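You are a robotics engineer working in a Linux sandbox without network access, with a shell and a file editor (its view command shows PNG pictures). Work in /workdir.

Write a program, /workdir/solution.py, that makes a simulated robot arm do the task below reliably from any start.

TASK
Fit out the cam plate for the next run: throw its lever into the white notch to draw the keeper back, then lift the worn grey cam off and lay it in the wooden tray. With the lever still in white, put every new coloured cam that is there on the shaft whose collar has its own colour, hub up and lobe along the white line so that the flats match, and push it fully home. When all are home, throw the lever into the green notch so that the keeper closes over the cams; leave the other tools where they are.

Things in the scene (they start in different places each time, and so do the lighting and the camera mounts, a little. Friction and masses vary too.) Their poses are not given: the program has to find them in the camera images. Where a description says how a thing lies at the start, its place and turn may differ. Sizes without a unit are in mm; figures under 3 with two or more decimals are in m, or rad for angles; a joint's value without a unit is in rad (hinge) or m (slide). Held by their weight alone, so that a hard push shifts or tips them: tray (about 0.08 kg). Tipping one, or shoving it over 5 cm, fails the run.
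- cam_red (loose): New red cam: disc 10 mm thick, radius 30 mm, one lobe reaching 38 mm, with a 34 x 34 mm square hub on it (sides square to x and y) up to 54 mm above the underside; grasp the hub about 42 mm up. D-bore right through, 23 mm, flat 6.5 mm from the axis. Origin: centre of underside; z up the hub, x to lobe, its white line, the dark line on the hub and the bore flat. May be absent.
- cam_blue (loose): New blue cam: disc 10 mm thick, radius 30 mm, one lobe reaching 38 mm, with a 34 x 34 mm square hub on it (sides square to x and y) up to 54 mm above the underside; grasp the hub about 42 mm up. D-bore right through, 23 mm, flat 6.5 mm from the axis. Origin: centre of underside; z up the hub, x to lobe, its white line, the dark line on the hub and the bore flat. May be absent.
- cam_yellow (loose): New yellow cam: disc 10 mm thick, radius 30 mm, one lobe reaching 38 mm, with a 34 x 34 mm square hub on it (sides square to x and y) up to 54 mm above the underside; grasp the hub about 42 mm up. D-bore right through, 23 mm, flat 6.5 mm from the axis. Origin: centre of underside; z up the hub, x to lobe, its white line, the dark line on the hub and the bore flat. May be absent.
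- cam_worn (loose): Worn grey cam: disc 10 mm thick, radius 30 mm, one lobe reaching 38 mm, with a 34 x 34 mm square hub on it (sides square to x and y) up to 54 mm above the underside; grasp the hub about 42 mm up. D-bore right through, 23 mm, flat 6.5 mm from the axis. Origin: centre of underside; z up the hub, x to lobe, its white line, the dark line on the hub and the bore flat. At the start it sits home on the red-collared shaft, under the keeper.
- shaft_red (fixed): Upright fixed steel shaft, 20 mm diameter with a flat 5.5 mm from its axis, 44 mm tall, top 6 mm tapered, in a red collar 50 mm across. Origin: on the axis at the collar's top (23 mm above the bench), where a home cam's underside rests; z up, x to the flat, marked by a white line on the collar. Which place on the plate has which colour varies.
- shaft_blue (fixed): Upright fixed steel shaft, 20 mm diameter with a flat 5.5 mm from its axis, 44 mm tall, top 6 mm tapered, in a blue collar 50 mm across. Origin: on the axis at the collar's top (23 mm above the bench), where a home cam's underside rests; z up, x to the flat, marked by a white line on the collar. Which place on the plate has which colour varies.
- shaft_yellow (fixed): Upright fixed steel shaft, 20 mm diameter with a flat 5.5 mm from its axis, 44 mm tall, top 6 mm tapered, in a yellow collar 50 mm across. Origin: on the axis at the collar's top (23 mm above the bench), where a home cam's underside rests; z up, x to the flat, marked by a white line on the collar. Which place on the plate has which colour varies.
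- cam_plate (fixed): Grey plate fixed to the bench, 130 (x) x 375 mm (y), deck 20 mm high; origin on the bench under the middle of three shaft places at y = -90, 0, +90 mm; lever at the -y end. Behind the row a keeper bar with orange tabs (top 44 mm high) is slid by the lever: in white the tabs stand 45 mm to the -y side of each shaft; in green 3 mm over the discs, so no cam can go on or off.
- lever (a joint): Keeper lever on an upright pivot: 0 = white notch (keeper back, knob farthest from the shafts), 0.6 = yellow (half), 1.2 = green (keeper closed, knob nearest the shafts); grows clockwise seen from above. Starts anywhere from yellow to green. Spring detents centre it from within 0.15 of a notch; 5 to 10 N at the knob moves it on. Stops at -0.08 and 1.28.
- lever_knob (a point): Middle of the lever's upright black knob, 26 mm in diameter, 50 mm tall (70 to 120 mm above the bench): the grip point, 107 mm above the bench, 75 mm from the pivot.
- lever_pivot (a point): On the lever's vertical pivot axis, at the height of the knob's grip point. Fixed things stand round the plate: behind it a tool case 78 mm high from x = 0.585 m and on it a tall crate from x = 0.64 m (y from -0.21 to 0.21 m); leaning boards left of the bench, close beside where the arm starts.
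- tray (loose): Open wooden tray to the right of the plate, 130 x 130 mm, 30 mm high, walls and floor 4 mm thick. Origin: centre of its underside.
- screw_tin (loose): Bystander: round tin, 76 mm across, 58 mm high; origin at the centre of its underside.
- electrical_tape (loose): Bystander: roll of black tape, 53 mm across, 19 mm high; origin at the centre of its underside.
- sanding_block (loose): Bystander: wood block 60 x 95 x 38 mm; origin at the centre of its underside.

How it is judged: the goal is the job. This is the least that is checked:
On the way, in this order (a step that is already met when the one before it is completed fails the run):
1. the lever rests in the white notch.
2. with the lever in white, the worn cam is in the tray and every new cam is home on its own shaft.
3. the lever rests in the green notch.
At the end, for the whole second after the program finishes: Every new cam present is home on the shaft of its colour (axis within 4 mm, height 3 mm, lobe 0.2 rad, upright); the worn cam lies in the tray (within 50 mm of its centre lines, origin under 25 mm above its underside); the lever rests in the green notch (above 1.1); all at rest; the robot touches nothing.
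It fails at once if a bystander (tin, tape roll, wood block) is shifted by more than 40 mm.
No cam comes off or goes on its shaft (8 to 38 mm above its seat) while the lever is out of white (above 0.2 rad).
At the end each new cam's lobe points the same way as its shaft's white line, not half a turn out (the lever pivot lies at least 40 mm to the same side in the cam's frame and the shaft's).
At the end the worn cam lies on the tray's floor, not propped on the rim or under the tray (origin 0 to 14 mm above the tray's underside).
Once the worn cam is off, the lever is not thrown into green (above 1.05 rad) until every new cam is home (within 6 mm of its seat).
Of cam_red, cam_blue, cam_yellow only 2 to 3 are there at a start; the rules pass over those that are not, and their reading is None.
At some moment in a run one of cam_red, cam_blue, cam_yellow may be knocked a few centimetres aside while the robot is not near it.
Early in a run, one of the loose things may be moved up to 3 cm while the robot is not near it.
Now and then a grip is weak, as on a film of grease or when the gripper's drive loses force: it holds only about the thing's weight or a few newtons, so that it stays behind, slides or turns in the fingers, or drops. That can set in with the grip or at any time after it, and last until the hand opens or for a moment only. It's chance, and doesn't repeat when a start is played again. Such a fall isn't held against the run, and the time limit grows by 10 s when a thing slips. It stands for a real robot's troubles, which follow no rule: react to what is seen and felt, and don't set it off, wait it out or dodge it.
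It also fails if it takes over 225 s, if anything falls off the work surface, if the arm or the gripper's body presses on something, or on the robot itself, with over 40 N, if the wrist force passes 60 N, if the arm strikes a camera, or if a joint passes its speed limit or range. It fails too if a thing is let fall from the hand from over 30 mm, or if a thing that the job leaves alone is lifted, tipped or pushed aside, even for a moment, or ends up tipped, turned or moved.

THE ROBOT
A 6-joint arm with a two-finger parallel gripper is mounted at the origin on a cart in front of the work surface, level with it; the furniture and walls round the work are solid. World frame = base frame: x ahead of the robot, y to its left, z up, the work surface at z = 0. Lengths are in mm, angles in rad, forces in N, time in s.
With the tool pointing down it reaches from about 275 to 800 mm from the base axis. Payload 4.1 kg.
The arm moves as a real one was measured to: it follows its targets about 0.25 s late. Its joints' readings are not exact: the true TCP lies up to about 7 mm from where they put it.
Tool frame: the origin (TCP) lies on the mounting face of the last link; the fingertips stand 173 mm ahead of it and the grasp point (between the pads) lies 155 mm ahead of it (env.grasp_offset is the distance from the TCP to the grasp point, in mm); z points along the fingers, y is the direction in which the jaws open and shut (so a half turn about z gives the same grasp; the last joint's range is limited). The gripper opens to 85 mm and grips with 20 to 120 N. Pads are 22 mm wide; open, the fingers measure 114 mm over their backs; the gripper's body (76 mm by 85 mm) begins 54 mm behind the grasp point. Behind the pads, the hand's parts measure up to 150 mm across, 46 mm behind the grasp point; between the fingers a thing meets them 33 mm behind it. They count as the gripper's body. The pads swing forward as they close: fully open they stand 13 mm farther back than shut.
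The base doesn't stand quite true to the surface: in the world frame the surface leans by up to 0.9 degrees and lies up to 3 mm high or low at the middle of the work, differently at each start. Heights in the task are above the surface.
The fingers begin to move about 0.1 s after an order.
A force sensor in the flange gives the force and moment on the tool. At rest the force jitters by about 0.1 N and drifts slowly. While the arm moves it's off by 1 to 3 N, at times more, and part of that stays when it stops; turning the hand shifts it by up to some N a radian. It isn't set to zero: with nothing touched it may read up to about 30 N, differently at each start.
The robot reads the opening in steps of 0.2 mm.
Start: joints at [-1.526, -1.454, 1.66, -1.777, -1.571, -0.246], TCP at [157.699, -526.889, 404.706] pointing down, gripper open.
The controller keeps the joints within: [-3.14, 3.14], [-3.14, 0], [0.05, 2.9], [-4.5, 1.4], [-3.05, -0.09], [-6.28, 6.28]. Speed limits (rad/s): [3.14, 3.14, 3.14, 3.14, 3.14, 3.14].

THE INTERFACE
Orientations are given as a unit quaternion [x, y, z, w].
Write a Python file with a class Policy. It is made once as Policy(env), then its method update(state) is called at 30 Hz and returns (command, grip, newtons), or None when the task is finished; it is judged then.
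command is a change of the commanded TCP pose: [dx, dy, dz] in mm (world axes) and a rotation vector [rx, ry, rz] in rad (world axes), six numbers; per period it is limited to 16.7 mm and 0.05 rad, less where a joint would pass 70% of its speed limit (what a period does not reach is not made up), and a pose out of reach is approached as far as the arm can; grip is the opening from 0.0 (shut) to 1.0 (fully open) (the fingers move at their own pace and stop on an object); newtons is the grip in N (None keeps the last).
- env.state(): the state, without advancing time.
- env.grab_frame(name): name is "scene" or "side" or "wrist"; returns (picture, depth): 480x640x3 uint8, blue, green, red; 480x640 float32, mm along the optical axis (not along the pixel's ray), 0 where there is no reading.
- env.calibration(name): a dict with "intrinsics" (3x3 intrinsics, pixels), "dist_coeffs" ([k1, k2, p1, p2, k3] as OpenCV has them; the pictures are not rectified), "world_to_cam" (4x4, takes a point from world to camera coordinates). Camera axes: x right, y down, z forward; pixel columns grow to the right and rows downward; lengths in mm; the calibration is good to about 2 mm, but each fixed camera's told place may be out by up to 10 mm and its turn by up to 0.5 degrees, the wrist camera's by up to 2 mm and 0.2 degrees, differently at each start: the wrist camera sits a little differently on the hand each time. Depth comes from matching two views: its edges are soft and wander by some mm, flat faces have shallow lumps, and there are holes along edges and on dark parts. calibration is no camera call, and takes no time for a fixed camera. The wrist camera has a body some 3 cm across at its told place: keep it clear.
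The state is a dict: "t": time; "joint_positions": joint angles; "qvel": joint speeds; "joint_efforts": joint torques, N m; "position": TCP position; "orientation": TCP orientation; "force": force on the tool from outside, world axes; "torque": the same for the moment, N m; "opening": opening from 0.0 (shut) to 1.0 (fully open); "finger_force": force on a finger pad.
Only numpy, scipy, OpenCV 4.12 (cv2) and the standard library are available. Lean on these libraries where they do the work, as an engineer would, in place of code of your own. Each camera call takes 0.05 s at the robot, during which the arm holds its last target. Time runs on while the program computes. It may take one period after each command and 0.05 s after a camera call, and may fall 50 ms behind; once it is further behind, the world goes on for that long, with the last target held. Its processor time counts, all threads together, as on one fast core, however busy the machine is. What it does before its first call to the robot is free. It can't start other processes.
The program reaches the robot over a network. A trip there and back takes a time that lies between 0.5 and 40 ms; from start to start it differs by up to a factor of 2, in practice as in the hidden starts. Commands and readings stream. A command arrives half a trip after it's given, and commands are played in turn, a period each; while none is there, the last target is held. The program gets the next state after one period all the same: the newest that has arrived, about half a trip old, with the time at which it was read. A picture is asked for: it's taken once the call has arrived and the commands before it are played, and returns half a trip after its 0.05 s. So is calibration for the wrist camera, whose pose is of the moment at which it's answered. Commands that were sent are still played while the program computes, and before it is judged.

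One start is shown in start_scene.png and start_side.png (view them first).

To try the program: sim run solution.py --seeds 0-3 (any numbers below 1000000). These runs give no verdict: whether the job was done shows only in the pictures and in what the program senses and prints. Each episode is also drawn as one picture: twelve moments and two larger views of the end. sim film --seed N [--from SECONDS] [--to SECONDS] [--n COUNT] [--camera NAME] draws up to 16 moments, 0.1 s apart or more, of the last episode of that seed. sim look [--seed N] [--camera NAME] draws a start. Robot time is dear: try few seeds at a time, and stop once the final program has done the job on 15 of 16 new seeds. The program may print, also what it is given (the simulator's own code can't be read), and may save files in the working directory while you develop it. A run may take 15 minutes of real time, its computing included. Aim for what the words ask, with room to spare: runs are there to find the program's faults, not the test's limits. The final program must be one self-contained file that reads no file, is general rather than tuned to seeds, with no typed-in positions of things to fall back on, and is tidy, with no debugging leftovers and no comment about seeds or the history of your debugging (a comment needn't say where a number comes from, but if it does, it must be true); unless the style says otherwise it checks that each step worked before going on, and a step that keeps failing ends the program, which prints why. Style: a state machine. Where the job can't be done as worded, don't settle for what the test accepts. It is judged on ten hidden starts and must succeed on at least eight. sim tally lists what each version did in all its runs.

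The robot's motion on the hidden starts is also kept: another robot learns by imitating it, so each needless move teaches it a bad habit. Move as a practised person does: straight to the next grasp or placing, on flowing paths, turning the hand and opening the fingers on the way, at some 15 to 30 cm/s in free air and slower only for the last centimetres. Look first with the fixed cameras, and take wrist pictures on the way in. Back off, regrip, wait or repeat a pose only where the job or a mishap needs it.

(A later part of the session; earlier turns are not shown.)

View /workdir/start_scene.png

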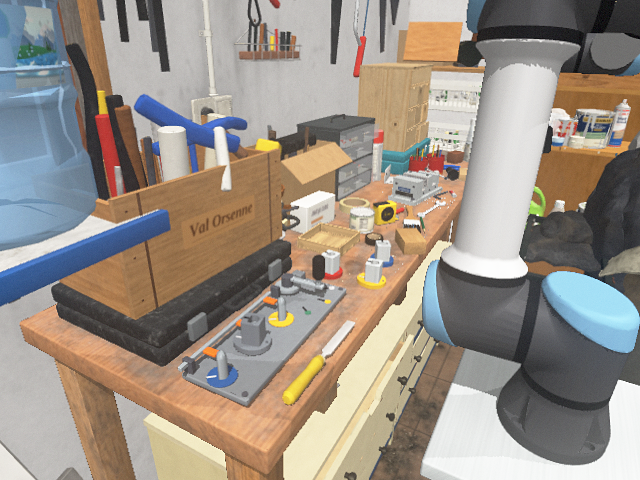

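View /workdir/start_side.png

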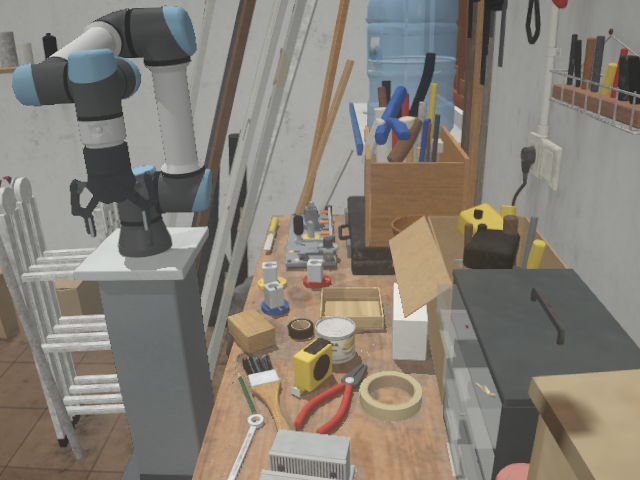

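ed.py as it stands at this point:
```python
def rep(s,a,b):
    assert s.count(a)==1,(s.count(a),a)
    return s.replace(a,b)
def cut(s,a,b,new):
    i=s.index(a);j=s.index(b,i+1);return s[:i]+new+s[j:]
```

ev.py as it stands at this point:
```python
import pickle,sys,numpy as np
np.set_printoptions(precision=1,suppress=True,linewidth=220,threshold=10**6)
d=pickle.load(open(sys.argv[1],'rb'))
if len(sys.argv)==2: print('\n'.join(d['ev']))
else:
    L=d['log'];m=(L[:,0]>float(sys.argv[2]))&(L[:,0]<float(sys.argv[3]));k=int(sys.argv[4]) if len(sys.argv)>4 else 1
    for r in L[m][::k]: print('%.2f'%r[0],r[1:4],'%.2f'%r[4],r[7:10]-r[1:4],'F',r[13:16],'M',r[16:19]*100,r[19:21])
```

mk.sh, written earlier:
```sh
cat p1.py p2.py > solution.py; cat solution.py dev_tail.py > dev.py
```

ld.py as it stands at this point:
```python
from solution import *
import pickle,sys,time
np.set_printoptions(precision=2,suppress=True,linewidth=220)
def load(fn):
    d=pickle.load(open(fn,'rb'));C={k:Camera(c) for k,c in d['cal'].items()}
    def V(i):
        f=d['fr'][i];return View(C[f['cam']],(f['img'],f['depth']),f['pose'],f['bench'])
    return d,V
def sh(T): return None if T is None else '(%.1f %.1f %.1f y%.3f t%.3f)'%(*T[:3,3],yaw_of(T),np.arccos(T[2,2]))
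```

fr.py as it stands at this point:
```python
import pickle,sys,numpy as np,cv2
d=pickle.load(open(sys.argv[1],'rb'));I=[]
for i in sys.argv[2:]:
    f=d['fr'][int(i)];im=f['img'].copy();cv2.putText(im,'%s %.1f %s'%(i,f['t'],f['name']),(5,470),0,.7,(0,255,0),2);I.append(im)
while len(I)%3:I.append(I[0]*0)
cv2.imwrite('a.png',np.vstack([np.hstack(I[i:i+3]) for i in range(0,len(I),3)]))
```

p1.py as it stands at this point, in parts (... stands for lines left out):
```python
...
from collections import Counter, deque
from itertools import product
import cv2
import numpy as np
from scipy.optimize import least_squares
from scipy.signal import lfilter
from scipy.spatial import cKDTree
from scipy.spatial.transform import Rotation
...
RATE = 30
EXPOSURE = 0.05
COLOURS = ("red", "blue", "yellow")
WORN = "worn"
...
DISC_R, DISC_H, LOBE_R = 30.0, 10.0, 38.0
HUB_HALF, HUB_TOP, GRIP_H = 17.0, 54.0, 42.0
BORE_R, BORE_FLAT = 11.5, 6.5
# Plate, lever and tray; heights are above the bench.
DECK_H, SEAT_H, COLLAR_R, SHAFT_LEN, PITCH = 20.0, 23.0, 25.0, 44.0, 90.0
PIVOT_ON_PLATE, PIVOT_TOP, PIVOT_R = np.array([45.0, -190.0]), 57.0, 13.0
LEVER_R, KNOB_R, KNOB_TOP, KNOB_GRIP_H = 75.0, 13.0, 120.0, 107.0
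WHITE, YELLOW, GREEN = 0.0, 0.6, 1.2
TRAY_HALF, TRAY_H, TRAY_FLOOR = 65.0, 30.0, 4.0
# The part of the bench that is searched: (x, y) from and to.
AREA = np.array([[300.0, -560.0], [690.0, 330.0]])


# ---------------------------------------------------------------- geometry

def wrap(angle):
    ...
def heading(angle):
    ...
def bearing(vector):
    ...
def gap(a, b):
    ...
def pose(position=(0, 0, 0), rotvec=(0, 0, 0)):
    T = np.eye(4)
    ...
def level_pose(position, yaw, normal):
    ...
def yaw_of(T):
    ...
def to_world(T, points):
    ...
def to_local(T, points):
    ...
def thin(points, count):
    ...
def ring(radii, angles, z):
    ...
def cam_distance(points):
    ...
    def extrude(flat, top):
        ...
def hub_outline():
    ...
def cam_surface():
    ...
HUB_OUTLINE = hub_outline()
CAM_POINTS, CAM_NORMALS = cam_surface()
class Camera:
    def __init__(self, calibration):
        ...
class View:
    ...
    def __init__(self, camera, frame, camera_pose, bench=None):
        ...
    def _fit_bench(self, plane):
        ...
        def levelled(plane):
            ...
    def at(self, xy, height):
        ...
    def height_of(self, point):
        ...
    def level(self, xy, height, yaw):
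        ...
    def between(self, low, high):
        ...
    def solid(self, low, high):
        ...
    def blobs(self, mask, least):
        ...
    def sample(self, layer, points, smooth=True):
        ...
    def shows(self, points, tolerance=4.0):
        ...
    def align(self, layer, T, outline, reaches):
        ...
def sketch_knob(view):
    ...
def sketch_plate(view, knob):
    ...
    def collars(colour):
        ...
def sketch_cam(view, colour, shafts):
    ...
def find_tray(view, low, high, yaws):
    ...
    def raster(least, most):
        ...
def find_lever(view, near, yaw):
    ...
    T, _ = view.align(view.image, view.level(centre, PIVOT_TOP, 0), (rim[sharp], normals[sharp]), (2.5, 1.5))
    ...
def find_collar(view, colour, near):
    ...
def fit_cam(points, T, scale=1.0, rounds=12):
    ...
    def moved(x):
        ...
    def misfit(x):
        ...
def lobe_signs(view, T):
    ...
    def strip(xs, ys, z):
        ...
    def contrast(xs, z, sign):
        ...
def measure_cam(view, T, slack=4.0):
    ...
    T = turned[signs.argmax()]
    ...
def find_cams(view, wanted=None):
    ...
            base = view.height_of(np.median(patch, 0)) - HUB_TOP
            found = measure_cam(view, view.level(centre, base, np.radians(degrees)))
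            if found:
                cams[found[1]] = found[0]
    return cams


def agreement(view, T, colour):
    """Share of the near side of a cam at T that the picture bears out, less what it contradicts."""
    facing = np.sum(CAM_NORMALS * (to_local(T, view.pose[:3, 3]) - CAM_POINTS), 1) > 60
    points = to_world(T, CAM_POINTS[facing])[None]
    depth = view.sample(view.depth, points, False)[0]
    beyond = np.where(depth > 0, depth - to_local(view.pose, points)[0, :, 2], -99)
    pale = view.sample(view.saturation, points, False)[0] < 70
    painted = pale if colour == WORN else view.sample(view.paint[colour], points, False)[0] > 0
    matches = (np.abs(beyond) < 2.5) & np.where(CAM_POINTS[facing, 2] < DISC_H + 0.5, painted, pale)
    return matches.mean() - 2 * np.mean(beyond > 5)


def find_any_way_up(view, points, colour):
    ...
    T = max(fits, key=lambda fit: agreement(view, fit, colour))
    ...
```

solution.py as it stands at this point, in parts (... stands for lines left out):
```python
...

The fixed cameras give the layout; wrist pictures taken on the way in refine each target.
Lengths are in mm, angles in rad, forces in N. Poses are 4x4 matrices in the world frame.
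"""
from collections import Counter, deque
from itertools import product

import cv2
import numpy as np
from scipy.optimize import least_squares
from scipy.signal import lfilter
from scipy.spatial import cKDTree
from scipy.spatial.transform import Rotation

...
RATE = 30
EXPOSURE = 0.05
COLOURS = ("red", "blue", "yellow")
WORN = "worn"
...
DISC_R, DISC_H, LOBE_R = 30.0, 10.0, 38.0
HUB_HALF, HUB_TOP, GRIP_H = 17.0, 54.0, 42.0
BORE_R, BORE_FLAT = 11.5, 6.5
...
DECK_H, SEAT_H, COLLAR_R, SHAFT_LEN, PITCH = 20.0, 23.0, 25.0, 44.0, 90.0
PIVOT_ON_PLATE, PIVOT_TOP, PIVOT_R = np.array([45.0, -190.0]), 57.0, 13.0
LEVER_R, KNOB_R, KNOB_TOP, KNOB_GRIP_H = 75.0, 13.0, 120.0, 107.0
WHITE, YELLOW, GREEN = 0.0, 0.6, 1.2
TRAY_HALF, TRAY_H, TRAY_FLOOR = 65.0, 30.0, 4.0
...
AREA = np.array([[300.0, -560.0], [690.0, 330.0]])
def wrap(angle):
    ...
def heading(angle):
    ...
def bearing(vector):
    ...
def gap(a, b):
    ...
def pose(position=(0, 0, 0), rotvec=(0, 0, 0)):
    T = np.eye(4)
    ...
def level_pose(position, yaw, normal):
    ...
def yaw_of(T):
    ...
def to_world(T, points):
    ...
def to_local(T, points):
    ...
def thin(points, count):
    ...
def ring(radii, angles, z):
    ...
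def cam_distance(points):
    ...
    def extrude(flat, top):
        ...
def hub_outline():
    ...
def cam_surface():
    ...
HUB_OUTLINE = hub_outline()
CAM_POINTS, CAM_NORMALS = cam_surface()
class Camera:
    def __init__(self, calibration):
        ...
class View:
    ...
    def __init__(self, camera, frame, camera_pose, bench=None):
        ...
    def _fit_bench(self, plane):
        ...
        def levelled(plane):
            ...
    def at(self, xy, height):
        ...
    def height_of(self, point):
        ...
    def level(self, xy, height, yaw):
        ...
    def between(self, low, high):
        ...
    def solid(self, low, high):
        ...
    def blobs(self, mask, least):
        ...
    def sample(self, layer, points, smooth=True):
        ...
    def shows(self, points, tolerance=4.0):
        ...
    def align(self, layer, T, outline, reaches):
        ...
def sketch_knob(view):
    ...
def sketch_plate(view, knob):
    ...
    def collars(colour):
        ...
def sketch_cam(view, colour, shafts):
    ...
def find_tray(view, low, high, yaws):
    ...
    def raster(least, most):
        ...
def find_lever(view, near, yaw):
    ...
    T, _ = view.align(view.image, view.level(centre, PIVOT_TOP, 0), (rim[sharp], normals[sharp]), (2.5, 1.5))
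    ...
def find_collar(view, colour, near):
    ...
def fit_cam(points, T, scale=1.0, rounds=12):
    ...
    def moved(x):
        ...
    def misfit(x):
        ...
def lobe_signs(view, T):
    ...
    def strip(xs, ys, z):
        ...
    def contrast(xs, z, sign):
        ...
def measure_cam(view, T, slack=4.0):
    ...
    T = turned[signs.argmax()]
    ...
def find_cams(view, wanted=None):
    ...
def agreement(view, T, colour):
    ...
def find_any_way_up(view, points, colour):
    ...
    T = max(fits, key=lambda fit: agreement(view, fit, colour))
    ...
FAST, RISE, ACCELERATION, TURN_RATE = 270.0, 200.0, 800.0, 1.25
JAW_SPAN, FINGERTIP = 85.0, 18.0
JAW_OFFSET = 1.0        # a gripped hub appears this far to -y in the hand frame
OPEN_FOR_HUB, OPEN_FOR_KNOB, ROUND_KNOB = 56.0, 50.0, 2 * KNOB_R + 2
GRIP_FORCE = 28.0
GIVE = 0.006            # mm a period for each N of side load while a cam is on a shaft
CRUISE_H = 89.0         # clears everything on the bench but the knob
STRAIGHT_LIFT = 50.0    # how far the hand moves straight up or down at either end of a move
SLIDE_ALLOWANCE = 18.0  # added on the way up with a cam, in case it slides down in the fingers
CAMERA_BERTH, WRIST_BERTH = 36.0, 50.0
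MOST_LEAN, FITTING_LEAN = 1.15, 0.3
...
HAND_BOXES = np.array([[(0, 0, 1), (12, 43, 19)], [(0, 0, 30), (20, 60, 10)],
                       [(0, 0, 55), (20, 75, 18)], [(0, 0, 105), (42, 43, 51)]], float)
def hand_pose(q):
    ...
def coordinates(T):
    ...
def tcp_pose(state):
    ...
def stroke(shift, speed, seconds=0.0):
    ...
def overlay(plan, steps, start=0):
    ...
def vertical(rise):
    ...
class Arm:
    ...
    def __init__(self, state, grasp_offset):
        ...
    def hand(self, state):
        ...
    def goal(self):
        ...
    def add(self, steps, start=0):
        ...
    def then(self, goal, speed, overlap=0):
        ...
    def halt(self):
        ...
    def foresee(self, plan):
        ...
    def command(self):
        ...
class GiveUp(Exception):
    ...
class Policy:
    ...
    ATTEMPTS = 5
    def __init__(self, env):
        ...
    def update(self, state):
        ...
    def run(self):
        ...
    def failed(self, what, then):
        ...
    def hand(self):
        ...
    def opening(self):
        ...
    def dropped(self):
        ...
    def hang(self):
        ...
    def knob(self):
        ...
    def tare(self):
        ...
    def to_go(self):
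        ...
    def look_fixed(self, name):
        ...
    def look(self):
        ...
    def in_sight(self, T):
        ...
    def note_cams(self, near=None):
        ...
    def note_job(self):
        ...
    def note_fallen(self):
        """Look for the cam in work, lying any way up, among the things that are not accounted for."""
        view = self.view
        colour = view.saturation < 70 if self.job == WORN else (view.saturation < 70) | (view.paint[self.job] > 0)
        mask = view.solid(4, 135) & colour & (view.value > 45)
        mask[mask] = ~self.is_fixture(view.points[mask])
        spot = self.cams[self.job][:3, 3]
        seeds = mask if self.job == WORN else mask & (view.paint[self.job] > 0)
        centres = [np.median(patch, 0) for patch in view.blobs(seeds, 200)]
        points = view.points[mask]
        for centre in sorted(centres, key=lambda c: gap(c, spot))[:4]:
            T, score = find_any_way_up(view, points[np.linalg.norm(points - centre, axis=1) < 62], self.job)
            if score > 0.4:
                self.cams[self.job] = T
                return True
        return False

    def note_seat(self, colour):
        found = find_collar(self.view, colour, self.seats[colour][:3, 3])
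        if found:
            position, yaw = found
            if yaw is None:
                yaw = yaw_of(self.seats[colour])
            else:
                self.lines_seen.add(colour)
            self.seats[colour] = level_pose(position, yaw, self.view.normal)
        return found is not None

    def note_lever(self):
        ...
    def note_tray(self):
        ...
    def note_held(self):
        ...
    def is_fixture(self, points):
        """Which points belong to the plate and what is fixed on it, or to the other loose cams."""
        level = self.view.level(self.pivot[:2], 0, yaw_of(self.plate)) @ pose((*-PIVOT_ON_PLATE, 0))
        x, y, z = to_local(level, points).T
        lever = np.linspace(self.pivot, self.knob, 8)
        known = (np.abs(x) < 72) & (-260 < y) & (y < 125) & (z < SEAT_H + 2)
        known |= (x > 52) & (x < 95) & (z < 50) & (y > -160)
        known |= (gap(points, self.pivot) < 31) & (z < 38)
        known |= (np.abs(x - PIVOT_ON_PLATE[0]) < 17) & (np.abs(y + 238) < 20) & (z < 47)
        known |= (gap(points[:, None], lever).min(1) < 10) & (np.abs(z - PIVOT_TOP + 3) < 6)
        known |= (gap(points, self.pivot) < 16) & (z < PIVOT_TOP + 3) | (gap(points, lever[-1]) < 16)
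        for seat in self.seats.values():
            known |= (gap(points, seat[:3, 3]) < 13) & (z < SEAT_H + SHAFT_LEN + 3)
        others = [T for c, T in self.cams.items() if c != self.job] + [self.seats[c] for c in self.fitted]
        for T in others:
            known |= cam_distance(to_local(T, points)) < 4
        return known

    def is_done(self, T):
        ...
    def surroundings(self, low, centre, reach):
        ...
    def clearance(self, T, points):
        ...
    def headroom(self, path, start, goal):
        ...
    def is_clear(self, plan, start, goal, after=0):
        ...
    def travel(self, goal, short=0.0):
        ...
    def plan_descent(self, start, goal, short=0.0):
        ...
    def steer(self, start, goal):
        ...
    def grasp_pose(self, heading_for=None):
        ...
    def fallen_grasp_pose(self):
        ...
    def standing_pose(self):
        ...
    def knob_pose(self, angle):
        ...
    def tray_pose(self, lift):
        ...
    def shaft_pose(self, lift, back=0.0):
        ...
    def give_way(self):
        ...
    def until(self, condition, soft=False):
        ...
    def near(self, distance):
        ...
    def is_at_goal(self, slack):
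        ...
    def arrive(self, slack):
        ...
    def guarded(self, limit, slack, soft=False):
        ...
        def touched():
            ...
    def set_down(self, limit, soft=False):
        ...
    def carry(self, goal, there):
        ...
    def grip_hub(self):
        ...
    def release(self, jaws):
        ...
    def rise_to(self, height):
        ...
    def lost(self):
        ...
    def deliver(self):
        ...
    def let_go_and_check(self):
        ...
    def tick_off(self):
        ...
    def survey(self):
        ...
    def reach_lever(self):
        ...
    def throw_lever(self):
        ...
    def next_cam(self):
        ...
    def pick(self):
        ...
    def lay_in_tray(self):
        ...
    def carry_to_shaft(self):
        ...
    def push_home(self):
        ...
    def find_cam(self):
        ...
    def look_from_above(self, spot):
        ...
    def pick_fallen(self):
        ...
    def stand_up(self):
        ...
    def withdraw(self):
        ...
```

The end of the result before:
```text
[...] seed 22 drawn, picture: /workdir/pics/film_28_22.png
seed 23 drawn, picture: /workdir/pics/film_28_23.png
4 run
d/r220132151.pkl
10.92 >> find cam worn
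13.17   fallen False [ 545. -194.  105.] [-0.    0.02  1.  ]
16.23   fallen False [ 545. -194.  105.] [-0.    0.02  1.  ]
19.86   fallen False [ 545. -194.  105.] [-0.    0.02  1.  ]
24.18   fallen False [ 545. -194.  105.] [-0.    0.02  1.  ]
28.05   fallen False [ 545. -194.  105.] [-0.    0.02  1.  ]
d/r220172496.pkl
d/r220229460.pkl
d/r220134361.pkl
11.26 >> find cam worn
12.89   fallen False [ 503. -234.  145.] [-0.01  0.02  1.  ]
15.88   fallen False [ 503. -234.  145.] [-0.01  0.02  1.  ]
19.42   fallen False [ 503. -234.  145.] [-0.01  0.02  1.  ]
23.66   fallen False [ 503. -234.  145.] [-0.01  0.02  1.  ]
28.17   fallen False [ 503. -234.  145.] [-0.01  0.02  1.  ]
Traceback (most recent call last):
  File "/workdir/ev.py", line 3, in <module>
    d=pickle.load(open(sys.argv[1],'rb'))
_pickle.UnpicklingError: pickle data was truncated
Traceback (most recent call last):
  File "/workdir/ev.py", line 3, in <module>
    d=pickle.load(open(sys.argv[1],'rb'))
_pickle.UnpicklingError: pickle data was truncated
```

```bash
cd /workdir; rm d/r220172496.pkl d/r220229460.pkl; python3 - <<'E'
from ed import *
s=open('dev_tail.py').read()
s=rep(s,"            _pk.dump(","            for f in s._fr: f['img']=cv2.imencode('.jpg',f['img'],[1,97,cv2.IMWRITE_JPEG_SAMPLING_FACTOR,cv2.IMWRITE_JPEG_SAMPLING_FACTOR_444])[1];f['depth']=cv2.imencode('.png',np.clip(f['depth']*10+.5,0,65000).astype('u2'))[1]\n            _pk.dump(")
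open('dev_tail.py','w').write(s)
dec='''
def unz(d):
    for f in d['fr']:
        if f['img'].ndim<3: f['img']=cv2.imdecode(f['img'],1);f['depth']=cv2.imdecode(f['depth'],-1).astype('f4')/10
    return d
'''
open('uz.py','w').write('import cv2'+dec)
for n,a in(('ld.py',"pickle.load(open(fn,'rb'))"),('fr.py',"pickle.load(open(sys.argv[1],'rb'))")):
    s=open(n).read();open(n,'w').write('from uz import unz\n'+s.replace(a,'unz(%s)'%a))
E
python3 ev.py d/r220132151.pkl | grep look | tail -7;python3 fr.py d/r220132151.pkl 8 9 10; cp a.png c.png; python3 fr.py d/r220134361.pkl 8 9 10; python3 -c "
import cv2,numpy as np;cv2.imwrite('a.png',np.vstack([cv2.imread('c.png'),cv2.imread('a.png')]))"
```

View /workdir/a.png

View /workdir/pics/film_28_22.png

```text
10.85  look 9 [ 539. -178.  147.]
11.46  look 10 [ 554. -242.  157.]
13.17  look 11 [ 465. -194.  211.]
16.23  look 12 [ 464. -333.  214.]
19.86  look 13 [464. -55. 208.]
24.18  look 14 [ 464. -473.  217.]
28.05  look 15 [464.  85. 205.]
```

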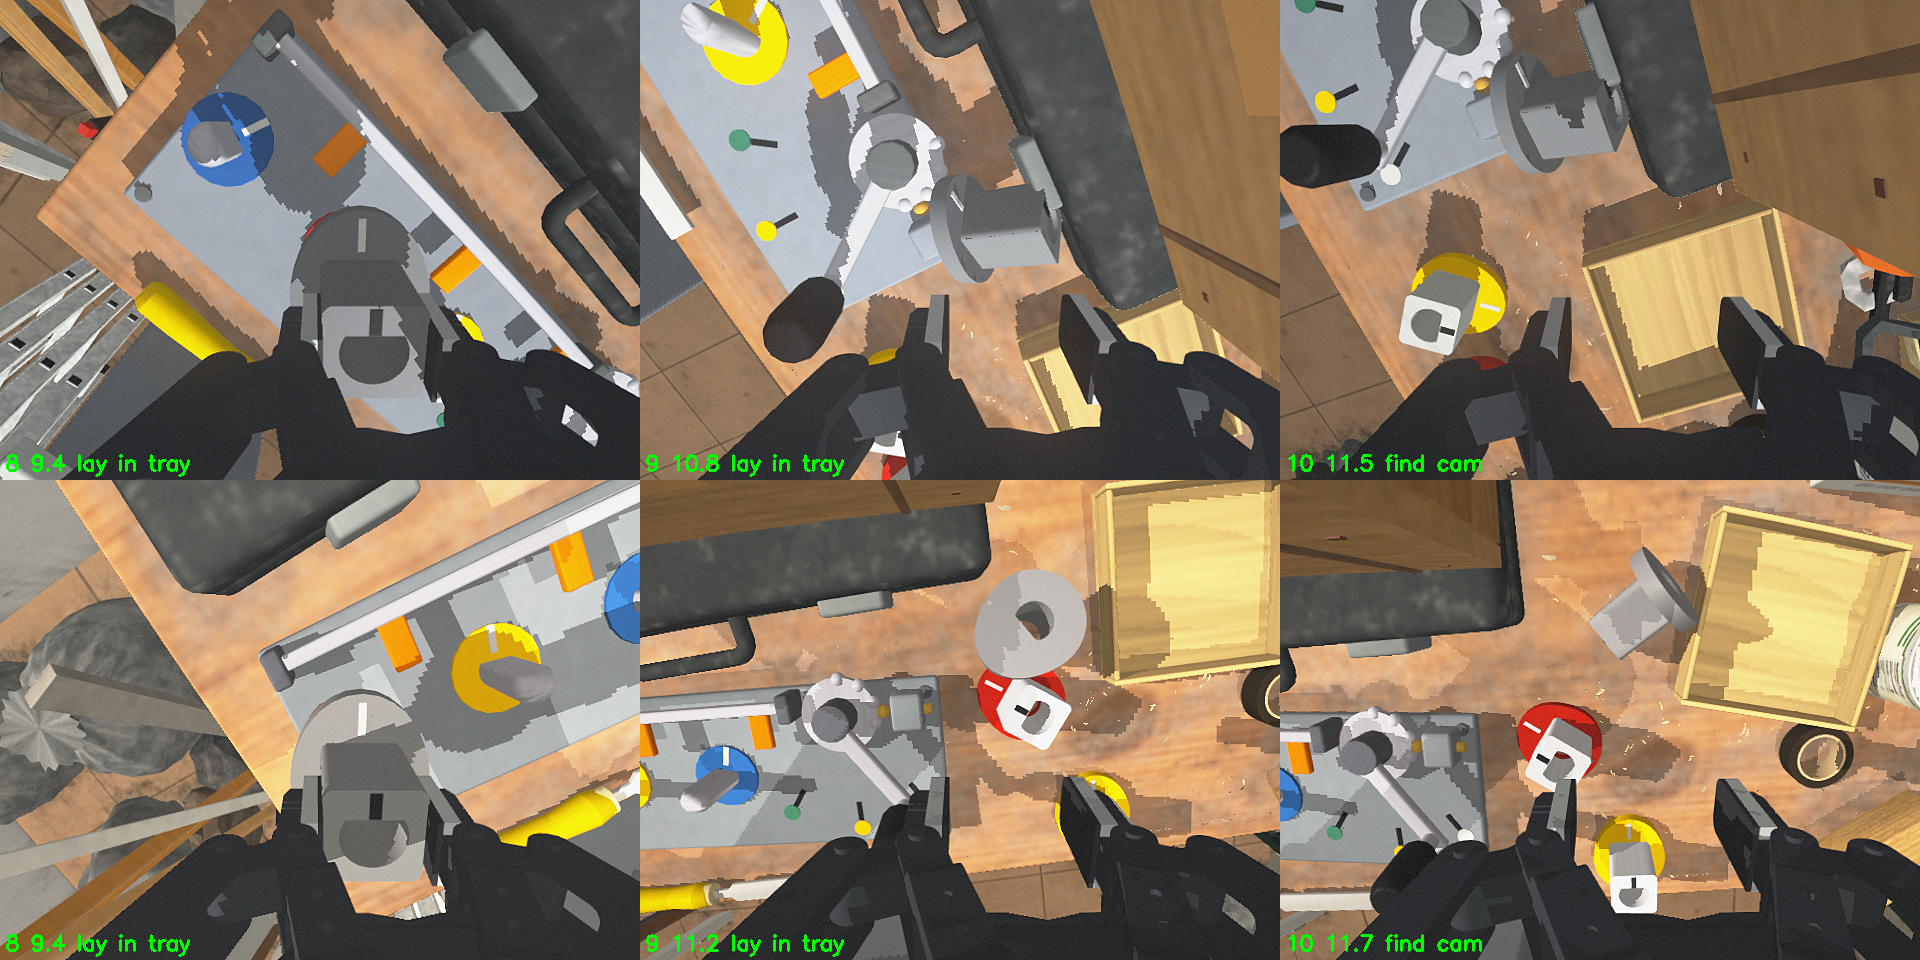

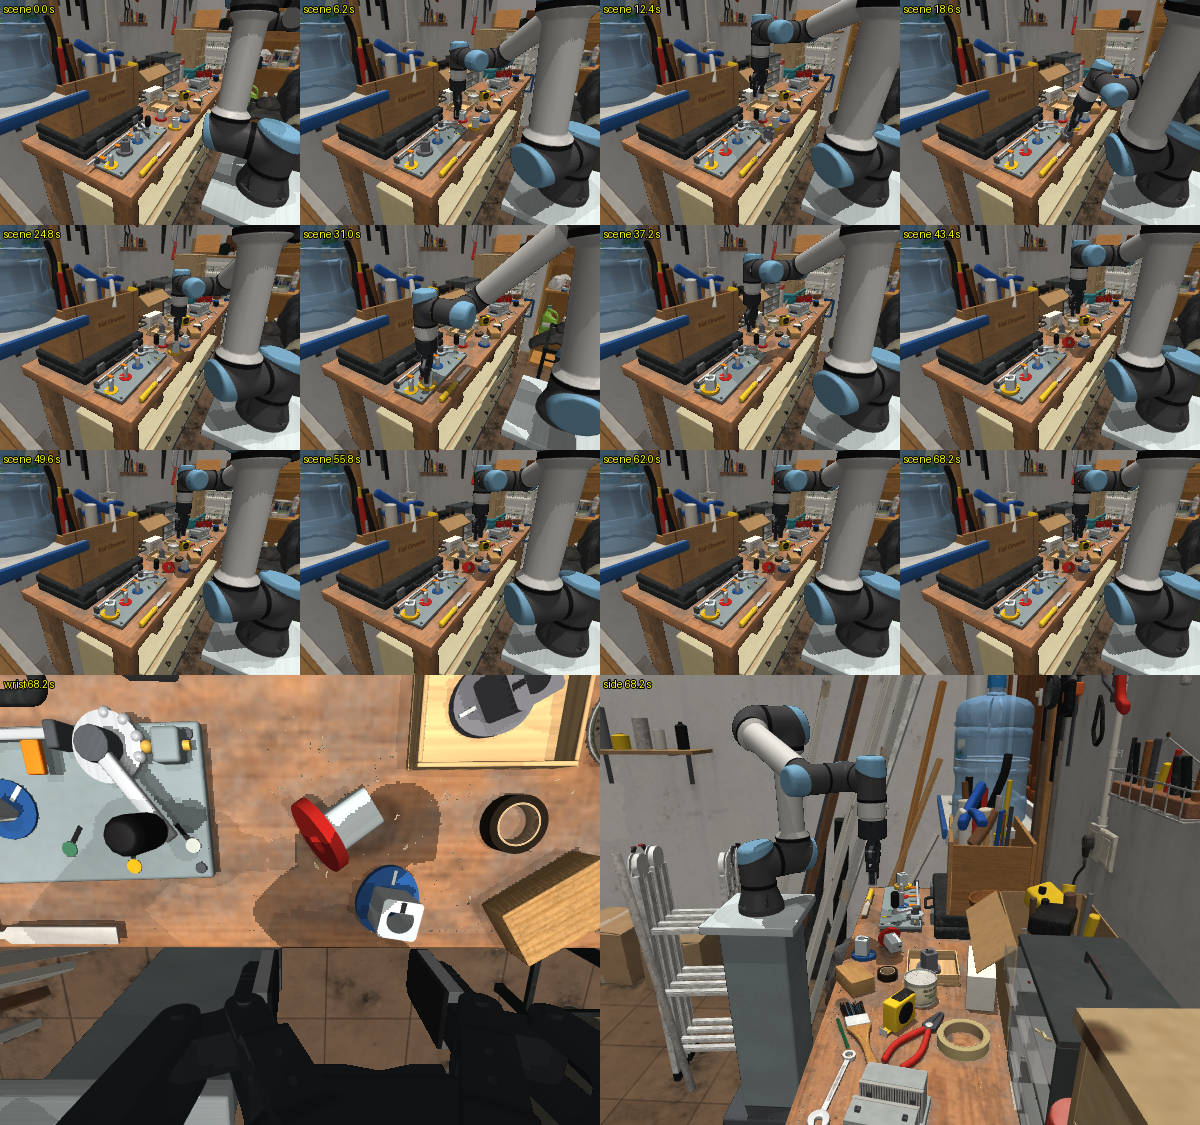

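```bash
cd /workdir; cat > t7.py <<'E'
from ld import *
import solution as S
o=S.find_any_way_up;cur=[]
def fa(v,p,c):
    t=time.time();T,s=o(v,p,c);print('   n',len(p),p.mean(0).round(),'->',T[:3,3].round(),T[:3,2],'%.2f'%s,'%.1fs'%(time.time()-t));cur.append((p,T,s));return T,s
S.find_any_way_up=fa
def px(v,p): return cv2.projectPoints(to_local(v.pose,p.astype(float)),np.zeros(3),np.zeros(3),v.camera.K,v.camera.distortion)[0][:,0].astype(int)
I=[]
for a in sys.argv[1:]:
    fn,*ks=a.split(':');d,V=load(fn)
    for i in [i for i,f in enumerate(d['fr']) if 'ctx' in f and (not ks or str(i) in ks)]:
        P=Policy.__new__(Policy);P.__dict__.update(d['fr'][i]['ctx']);v=P.view=V(i);cur.clear();print(fn,i,P.job);print(P.note_fallen())
        im=v.image.copy()
        for p,T,s in cur:
            for u in px(v,p[::3]): cv2.circle(im,tuple(u),0,(0,255,0))
            for u in px(v,to_world(T,CAM_POINTS)): cv2.circle(im,tuple(u),0,(255,0,255))
        I.append(im)
while len(I)%3:I.append(I[0]*0)
cv2.imwrite('a.png',np.vstack([np.hstack(I[i:i+3]) for i in range(0,len(I),3)]))
E
python3 t7.py d/r220132151.pkl:11:12:13 d/r220134361.pkl:11:12:13
```

View /workdir/a.png

```text
d/r220132151.pkl 11 worn
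   n 14747 [ 583. -144.   76.] -> [ 579. -166.   66.] [0.43 0.9  0.02] -0.42 0.6s
   n 854 [553. -60.  47.] -> [529. -62.  20.] [0.83 0.43 0.36] -0.96 0.7s
   n 6125 [590. -20.  72.] -> [612. -42.  66.] [-0.46  0.89 -0.06] -0.34 0.7s
   n 1906 [361. -19.  17.] -> [379.   4.   2.] [-0.71 -0.69  0.18] -1.07 0.7s
False
d/r220132151.pkl 12 worn
   n 13901 [ 581. -173.   73.] -> [ 576. -153.   64.] [ 0.58 -0.81  0.07] -0.33 0.6s
   n 694 [ 473. -168.   28.] -> [ 452. -163.   -1.] [0.71 0.23 0.67] -0.90 0.6s
   n 687 [360. -52.  17.] -> [366. -20.   5.] [-0.21 -0.98  0.03] -0.69 0.8s
   n 637 [ 595. -457.   29.] -> [ 610. -481.   19.] [-0.48  0.86 -0.17] -0.93 0.7s
False
d/r220132151.pkl 13 worn
   n 10568 [592. -78.  79.] -> [592. -98.  59.] [0.41 0.79 0.46] -0.35 0.6s
   n 8207 [590.  -7.  74.] -> [611.  12.  64.] [-0.57 -0.82  0.05] -0.18 0.6s
   n 912 [362. -47.  19.] -> [380. -21.   2.] [-0.56 -0.83 -0.  ] -0.43 0.7s
   n 280 [363.  32.  17.] -> [346.  47.   5.] [ 0.72 -0.69  0.05] -0.64 0.7s
False
d/r220134361.pkl 11 worn
   n 411 [ 456. -171.   28.] -> [ 473. -176.   -2.] [-0.69  0.52  0.51] -0.57 0.7s
   n 4134 [ 586. -298.   56.] -> [ 580. -292.   57.] [ 0.39 -0.58 -0.72] -0.79 0.7s
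   n 4134 [ 586. -298.   56.] -> [ 580. -292.   57.] [ 0.39 -0.58 -0.72] -0.79 0.6s
   n 12083 [ 596. -130.   84.] -> [ 583. -152.   64.] [0.49 0.86 0.14] -0.16 0.6s
False
d/r220134361.pkl 12 worn
   n 1044 [ 455. -172.   25.] -> [ 468. -168.   -1.] [-0.74  0.36  0.56] -0.47 0.6s
   n 3943 [ 585. -302.   56.] -> [ 601. -319.   48.] [-0.56  0.77 -0.31] -0.33 0.6s
   n 5188 [ 598. -204.   78.] -> [ 578. -202.   68.] [1.   0.08 0.03] -0.11 0.7s
   n 6084 [ 597. -196.   78.] -> [ 606. -163.   68.] [-0.21 -0.98  0.01] 0.11 0.7s
False
d/r220134361.pkl 13 worn
   n 3221 [ 586. -289.   48.] -> [ 599. -315.   42.] [-0.6   0.75 -0.28] -0.25 0.7s
   n 8279 [594. -57.  82.] -> [612. -79.  69.] [-0.54  0.84 -0.01] -0.02 0.6s
   n 10722 [596. -56.  83.] -> [584. -82.  63.] [0.51 0.82 0.27] -0.23 0.6s
   n 8572 [595.  33.  81.] -> [585.  16.  60.] [0.51 0.82 0.25] -0.18 0.6s
False
```

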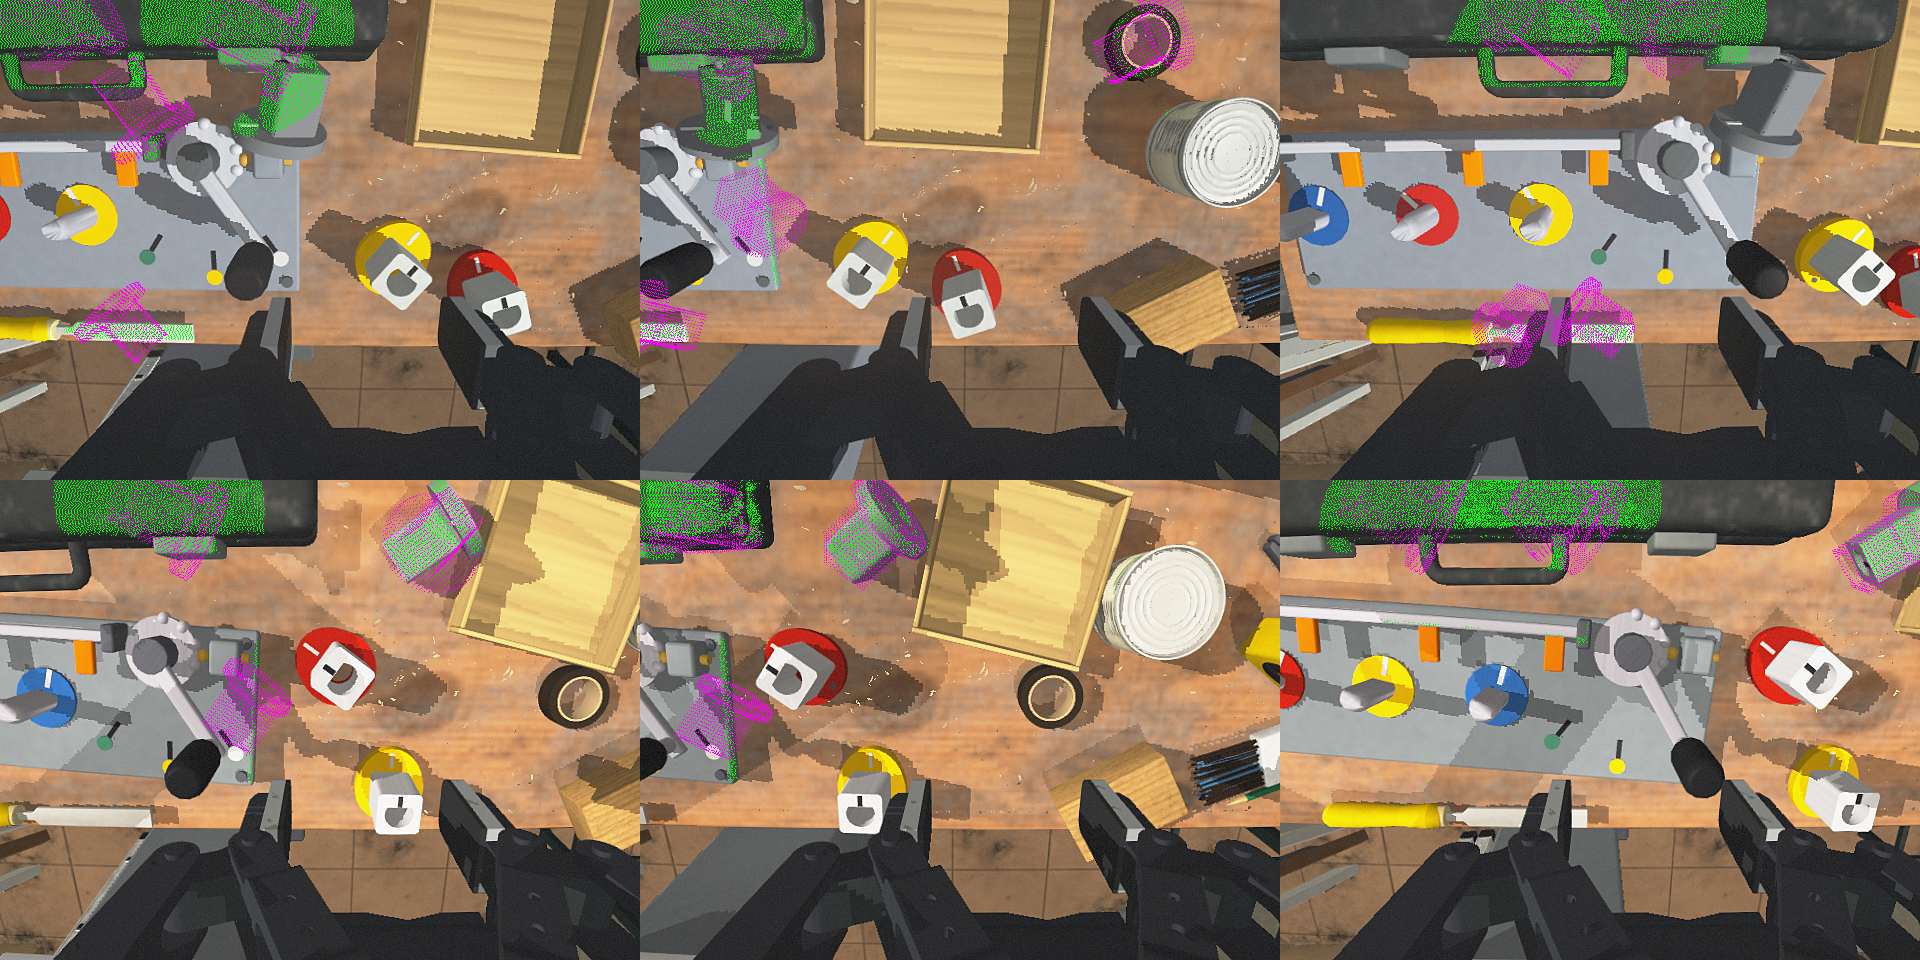

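```bash
cd /workdir; python3 - <<'E'
from ed import *
s=open('p1.py').read()
s=s[:s.index("def agreement")]+'''def agreement(view, layers, poses, step, tolerance):
    """For each of a stack of cam poses, how much of its near side the picture bears out, less what it contradicts.

    `layers` holds two masks: the pixels that may be disc and those that may be hub."""
    points, normals = CAM_POINTS[::step], CAM_NORMALS[::step]
    relative = np.linalg.inv(view.pose) @ poses
    turn = relative[:, :3, :3].transpose(0, 2, 1)
    local = points @ turn + relative[:, None, :3, 3]
    facing = np.sum((normals @ turn) * local, 2) < -0.25 * local[..., 2]
    flat = local[..., :2] / local[..., 2:]
    flat *= 1 + view.camera.distortion[0] * np.sum(flat ** 2, 2, keepdims=True)
    u, v = np.moveaxis((flat * np.diag(view.camera.K)[:2] + view.camera.K[:2, 2] + 0.5).astype(int), 2, 0)
    framed = (u >= 0) & (u < 640) & (v >= 0) & (v < 480)
    u, v = u * framed, v * framed
    beyond = np.where(framed & (view.depth[v, u] > 0), view.depth[v, u] - local[..., 2], -99)
    hub = points[:, 2] > DISC_H + 0.5
    match = facing & layers[hub.astype(int), v, u] & (np.abs(beyond) < tolerance)
    disc_share, hub_share = (match[:, part].sum(1) / (facing[:, part].sum(1) + 1) for part in (~hub, hub))
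    return np.sqrt(disc_share * hub_share) - 1.5 * np.mean(beyond > 2 * tolerance, 1)


def find_any_way_up(view, layers):
    """Pose of a tilted or lying cam, or None: its flat faces are tried on flat spots of the picture."""
    mask = layers.any(0)
    v, u = np.nonzero(cv2.erode(mask.astype(np.uint8), np.ones((9, 9), np.uint8)))
    if len(v) < 100:
        return None
    faces = [pose((HUB_HALF, y, z), (0, np.pi / 2, 0)) for y in (-7, 7) for z in (21, 33, 45)]
    faces += [pose((23, y, DISC_H)) for y in (-9, 9)] + [pose((12, 12, HUB_TOP)), pose((21, 0, 0), (np.pi, 0, 0))]
    onto = np.array([pose(rotvec=(0, 0, spin)) @ np.linalg.inv(face)
                     for face in faces for spin in np.arange(20) * np.pi / 10])
    guesses = []
    for row, column in np.random.default_rng(0).choice(np.c_[v, u], 100):
        box = np.s_[max(row - 6, 0):row + 7, max(column - 6, 0):column + 7]
        patch = view.points[box][mask[box]].astype(float)
        centre = patch.mean(0)
        normal = np.linalg.eigh(np.cov(patch.T))[1][:, 0]
        poses = level_pose(centre, 0, normal * np.sign(normal @ (view.pose[:3, 3] - centre))) @ onto
        scores = agreement(view, layers, poses, 11, 5.0)
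        guesses += [(scores[i], poses[i]) for i in np.argsort(-scores)[:2]]
    guesses.sort(key=lambda guess: -guess[0])
    points = view.points[mask & view.solid(-5, 200)]

    def settled(T, margins):
        near = thin(points[gap(points, T[:3, 3]) < 70], 2000)
        for margin in margins:
            own = near[np.abs(cam_distance(to_local(T, near))) < margin]
            if len(own) > 30:
                T = fit_cam(thin(own, 250), T, margin / 4, 8)
        return T

    def best(fits):
        scores = agreement(view, layers, np.array(fits), 1, 2.5)
        return fits[scores.argmax()], scores.max()

    T, _ = best([settled(T, (10, 5)) for _, T in guesses[:20]])
    T, score = best([settled(T @ pose(rotvec=(0, 0, quarter * np.pi / 2)), (5, 3)) for quarter in range(4)])
    return T if score > 0.35 else None
'''
s=rep(s,"# The part of the bench","CASE_FRONT, CASE_END = 570.0, -230.0    # the tool case and its catches lie beyond this x and y\n# The part of the bench")
open('p1.py','w').write(s)
s=open('p2.py').read()
s=cut(s,"        colour = view.saturation < 70 if","    def note_seat",'''        pale = (view.saturation < 70) & (view.value > 55)
        layers = np.array([pale if self.job == WORN else view.paint[self.job] > 0, pale])
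        loose = view.between(3, 135) & layers.any(0)
        loose[loose] = ~self.is_fixture(view.points[loose])
        if self.job != WORN:
            loose &= cv2.distanceTransform((~(loose & layers[0])).astype(np.uint8), cv2.DIST_L2, 3) < 90
        T = find_any_way_up(view, layers & loose)
        if T is not None:
            self.cams[self.job] = T
        return T is not None

''')
s=rep(s,"(np.abs(x) < 72) & (-260 < y) & (y < 125) & (z < SEAT_H + 2)","(np.abs(x) < 75) & (-268 < y) & (y < 130) & (z < SEAT_H + 2)\n        known |= (points[:, 0] > CASE_FRONT) & (points[:, 1] > CASE_END)")
s=rep(s,"belong to the plate and what is fixed on it, or","belong to the tool case, to the plate and what is fixed on it, or")
open('p2.py','w').write(s)
s=open('t7.py').read()
s=cut(s,"def fa","S.find_any",'''oa=S.agreement;sc=[]
def ag(*a):
    r=oa(*a);sc.append(r);return r
S.agreement=ag
def fa(v,l):
    t=time.time();T=o(v,l);print('  ',None if T is None else (T[:3,3].round(),T[:3,2]),np.sort(sc[-2])[::-1][:8],sc[-1],'%.1fs'%(time.time()-t))
    cur.append((v.points[l.any(0)],T if T is not None else pose((500,0,-900)),0));return T
''')
open('t7.py','w').write(s)
E
sh mk.sh; python3 t7.py d/r220132151.pkl:11:12:13:15 d/r220134361.pkl:11:12:13:14:15
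```

View /workdir/a.png

```text
d/r220132151.pkl 11 worn
   (array([ 528., -157.,   36.]), array([ 0.89, -0.2 ,  0.42])) [0.59 0.59 0.59 0.59 0.59 0.59 0.59 0.59] [0.58 0.38 0.41 0.5 ] 1.0s
True
d/r220132151.pkl 12 worn
   (array([ 528., -156.,   36.]), array([ 0.88, -0.2 ,  0.42])) [0.51 0.48 0.45 0.45 0.43 0.4  0.21 0.2 ] [0.51 0.32 0.36 0.45] 1.0s
True
d/r220132151.pkl 13 worn
   (array([ 530., -156.,   38.]), array([ 0.89, -0.2 ,  0.42])) [0.59 0.58 0.58 0.58 0.58 0.58 0.58 0.58] [0.58 0.35 0.42 0.45] 0.9s
True
d/r220132151.pkl 15 worn
   None [-0.02 -0.02 -0.03 -0.04 -0.06 -0.06 -0.06 -0.06] [-0.02 -0.02 -0.02 -0.02] 1.1s
False
d/r220134361.pkl 11 worn
   (array([ 603., -323.,   43.]), array([-0.54,  0.79, -0.28])) [0.5  0.49 0.48 0.48 0.48 0.48 0.48 0.48] [ 0.49 -0.02 -0.04  0.05] 0.9s
True
d/r220134361.pkl 12 worn
   (array([ 601., -322.,   41.]), array([-0.53,  0.79, -0.29])) [0.53 0.2  0.19 0.18 0.18 0.17 0.17 0.16] [0.53 0.38 0.4  0.38] 1.0s
True
d/r220134361.pkl 13 worn
   None [0.29 0.29 0.29 0.29 0.29 0.29 0.29 0.29] [0.29 0.22 0.28 0.28] 0.8s
False
d/r220134361.pkl 14 worn
   (array([ 601., -322.,   40.]), array([-0.56,  0.78, -0.28])) [0.59 0.59 0.5  0.47 0.25 0.23 0.22 0.22] [0.58 0.5  0.55 0.5 ] 0.9s
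True
d/r220134361.pkl 15 worn
   None [-0.13 -0.14 -0.14 -0.22 -0.3  -0.3  -0.32 -0.33] [-0.16 -0.17 -0.17 -0.2 ] 1.1s
False
```

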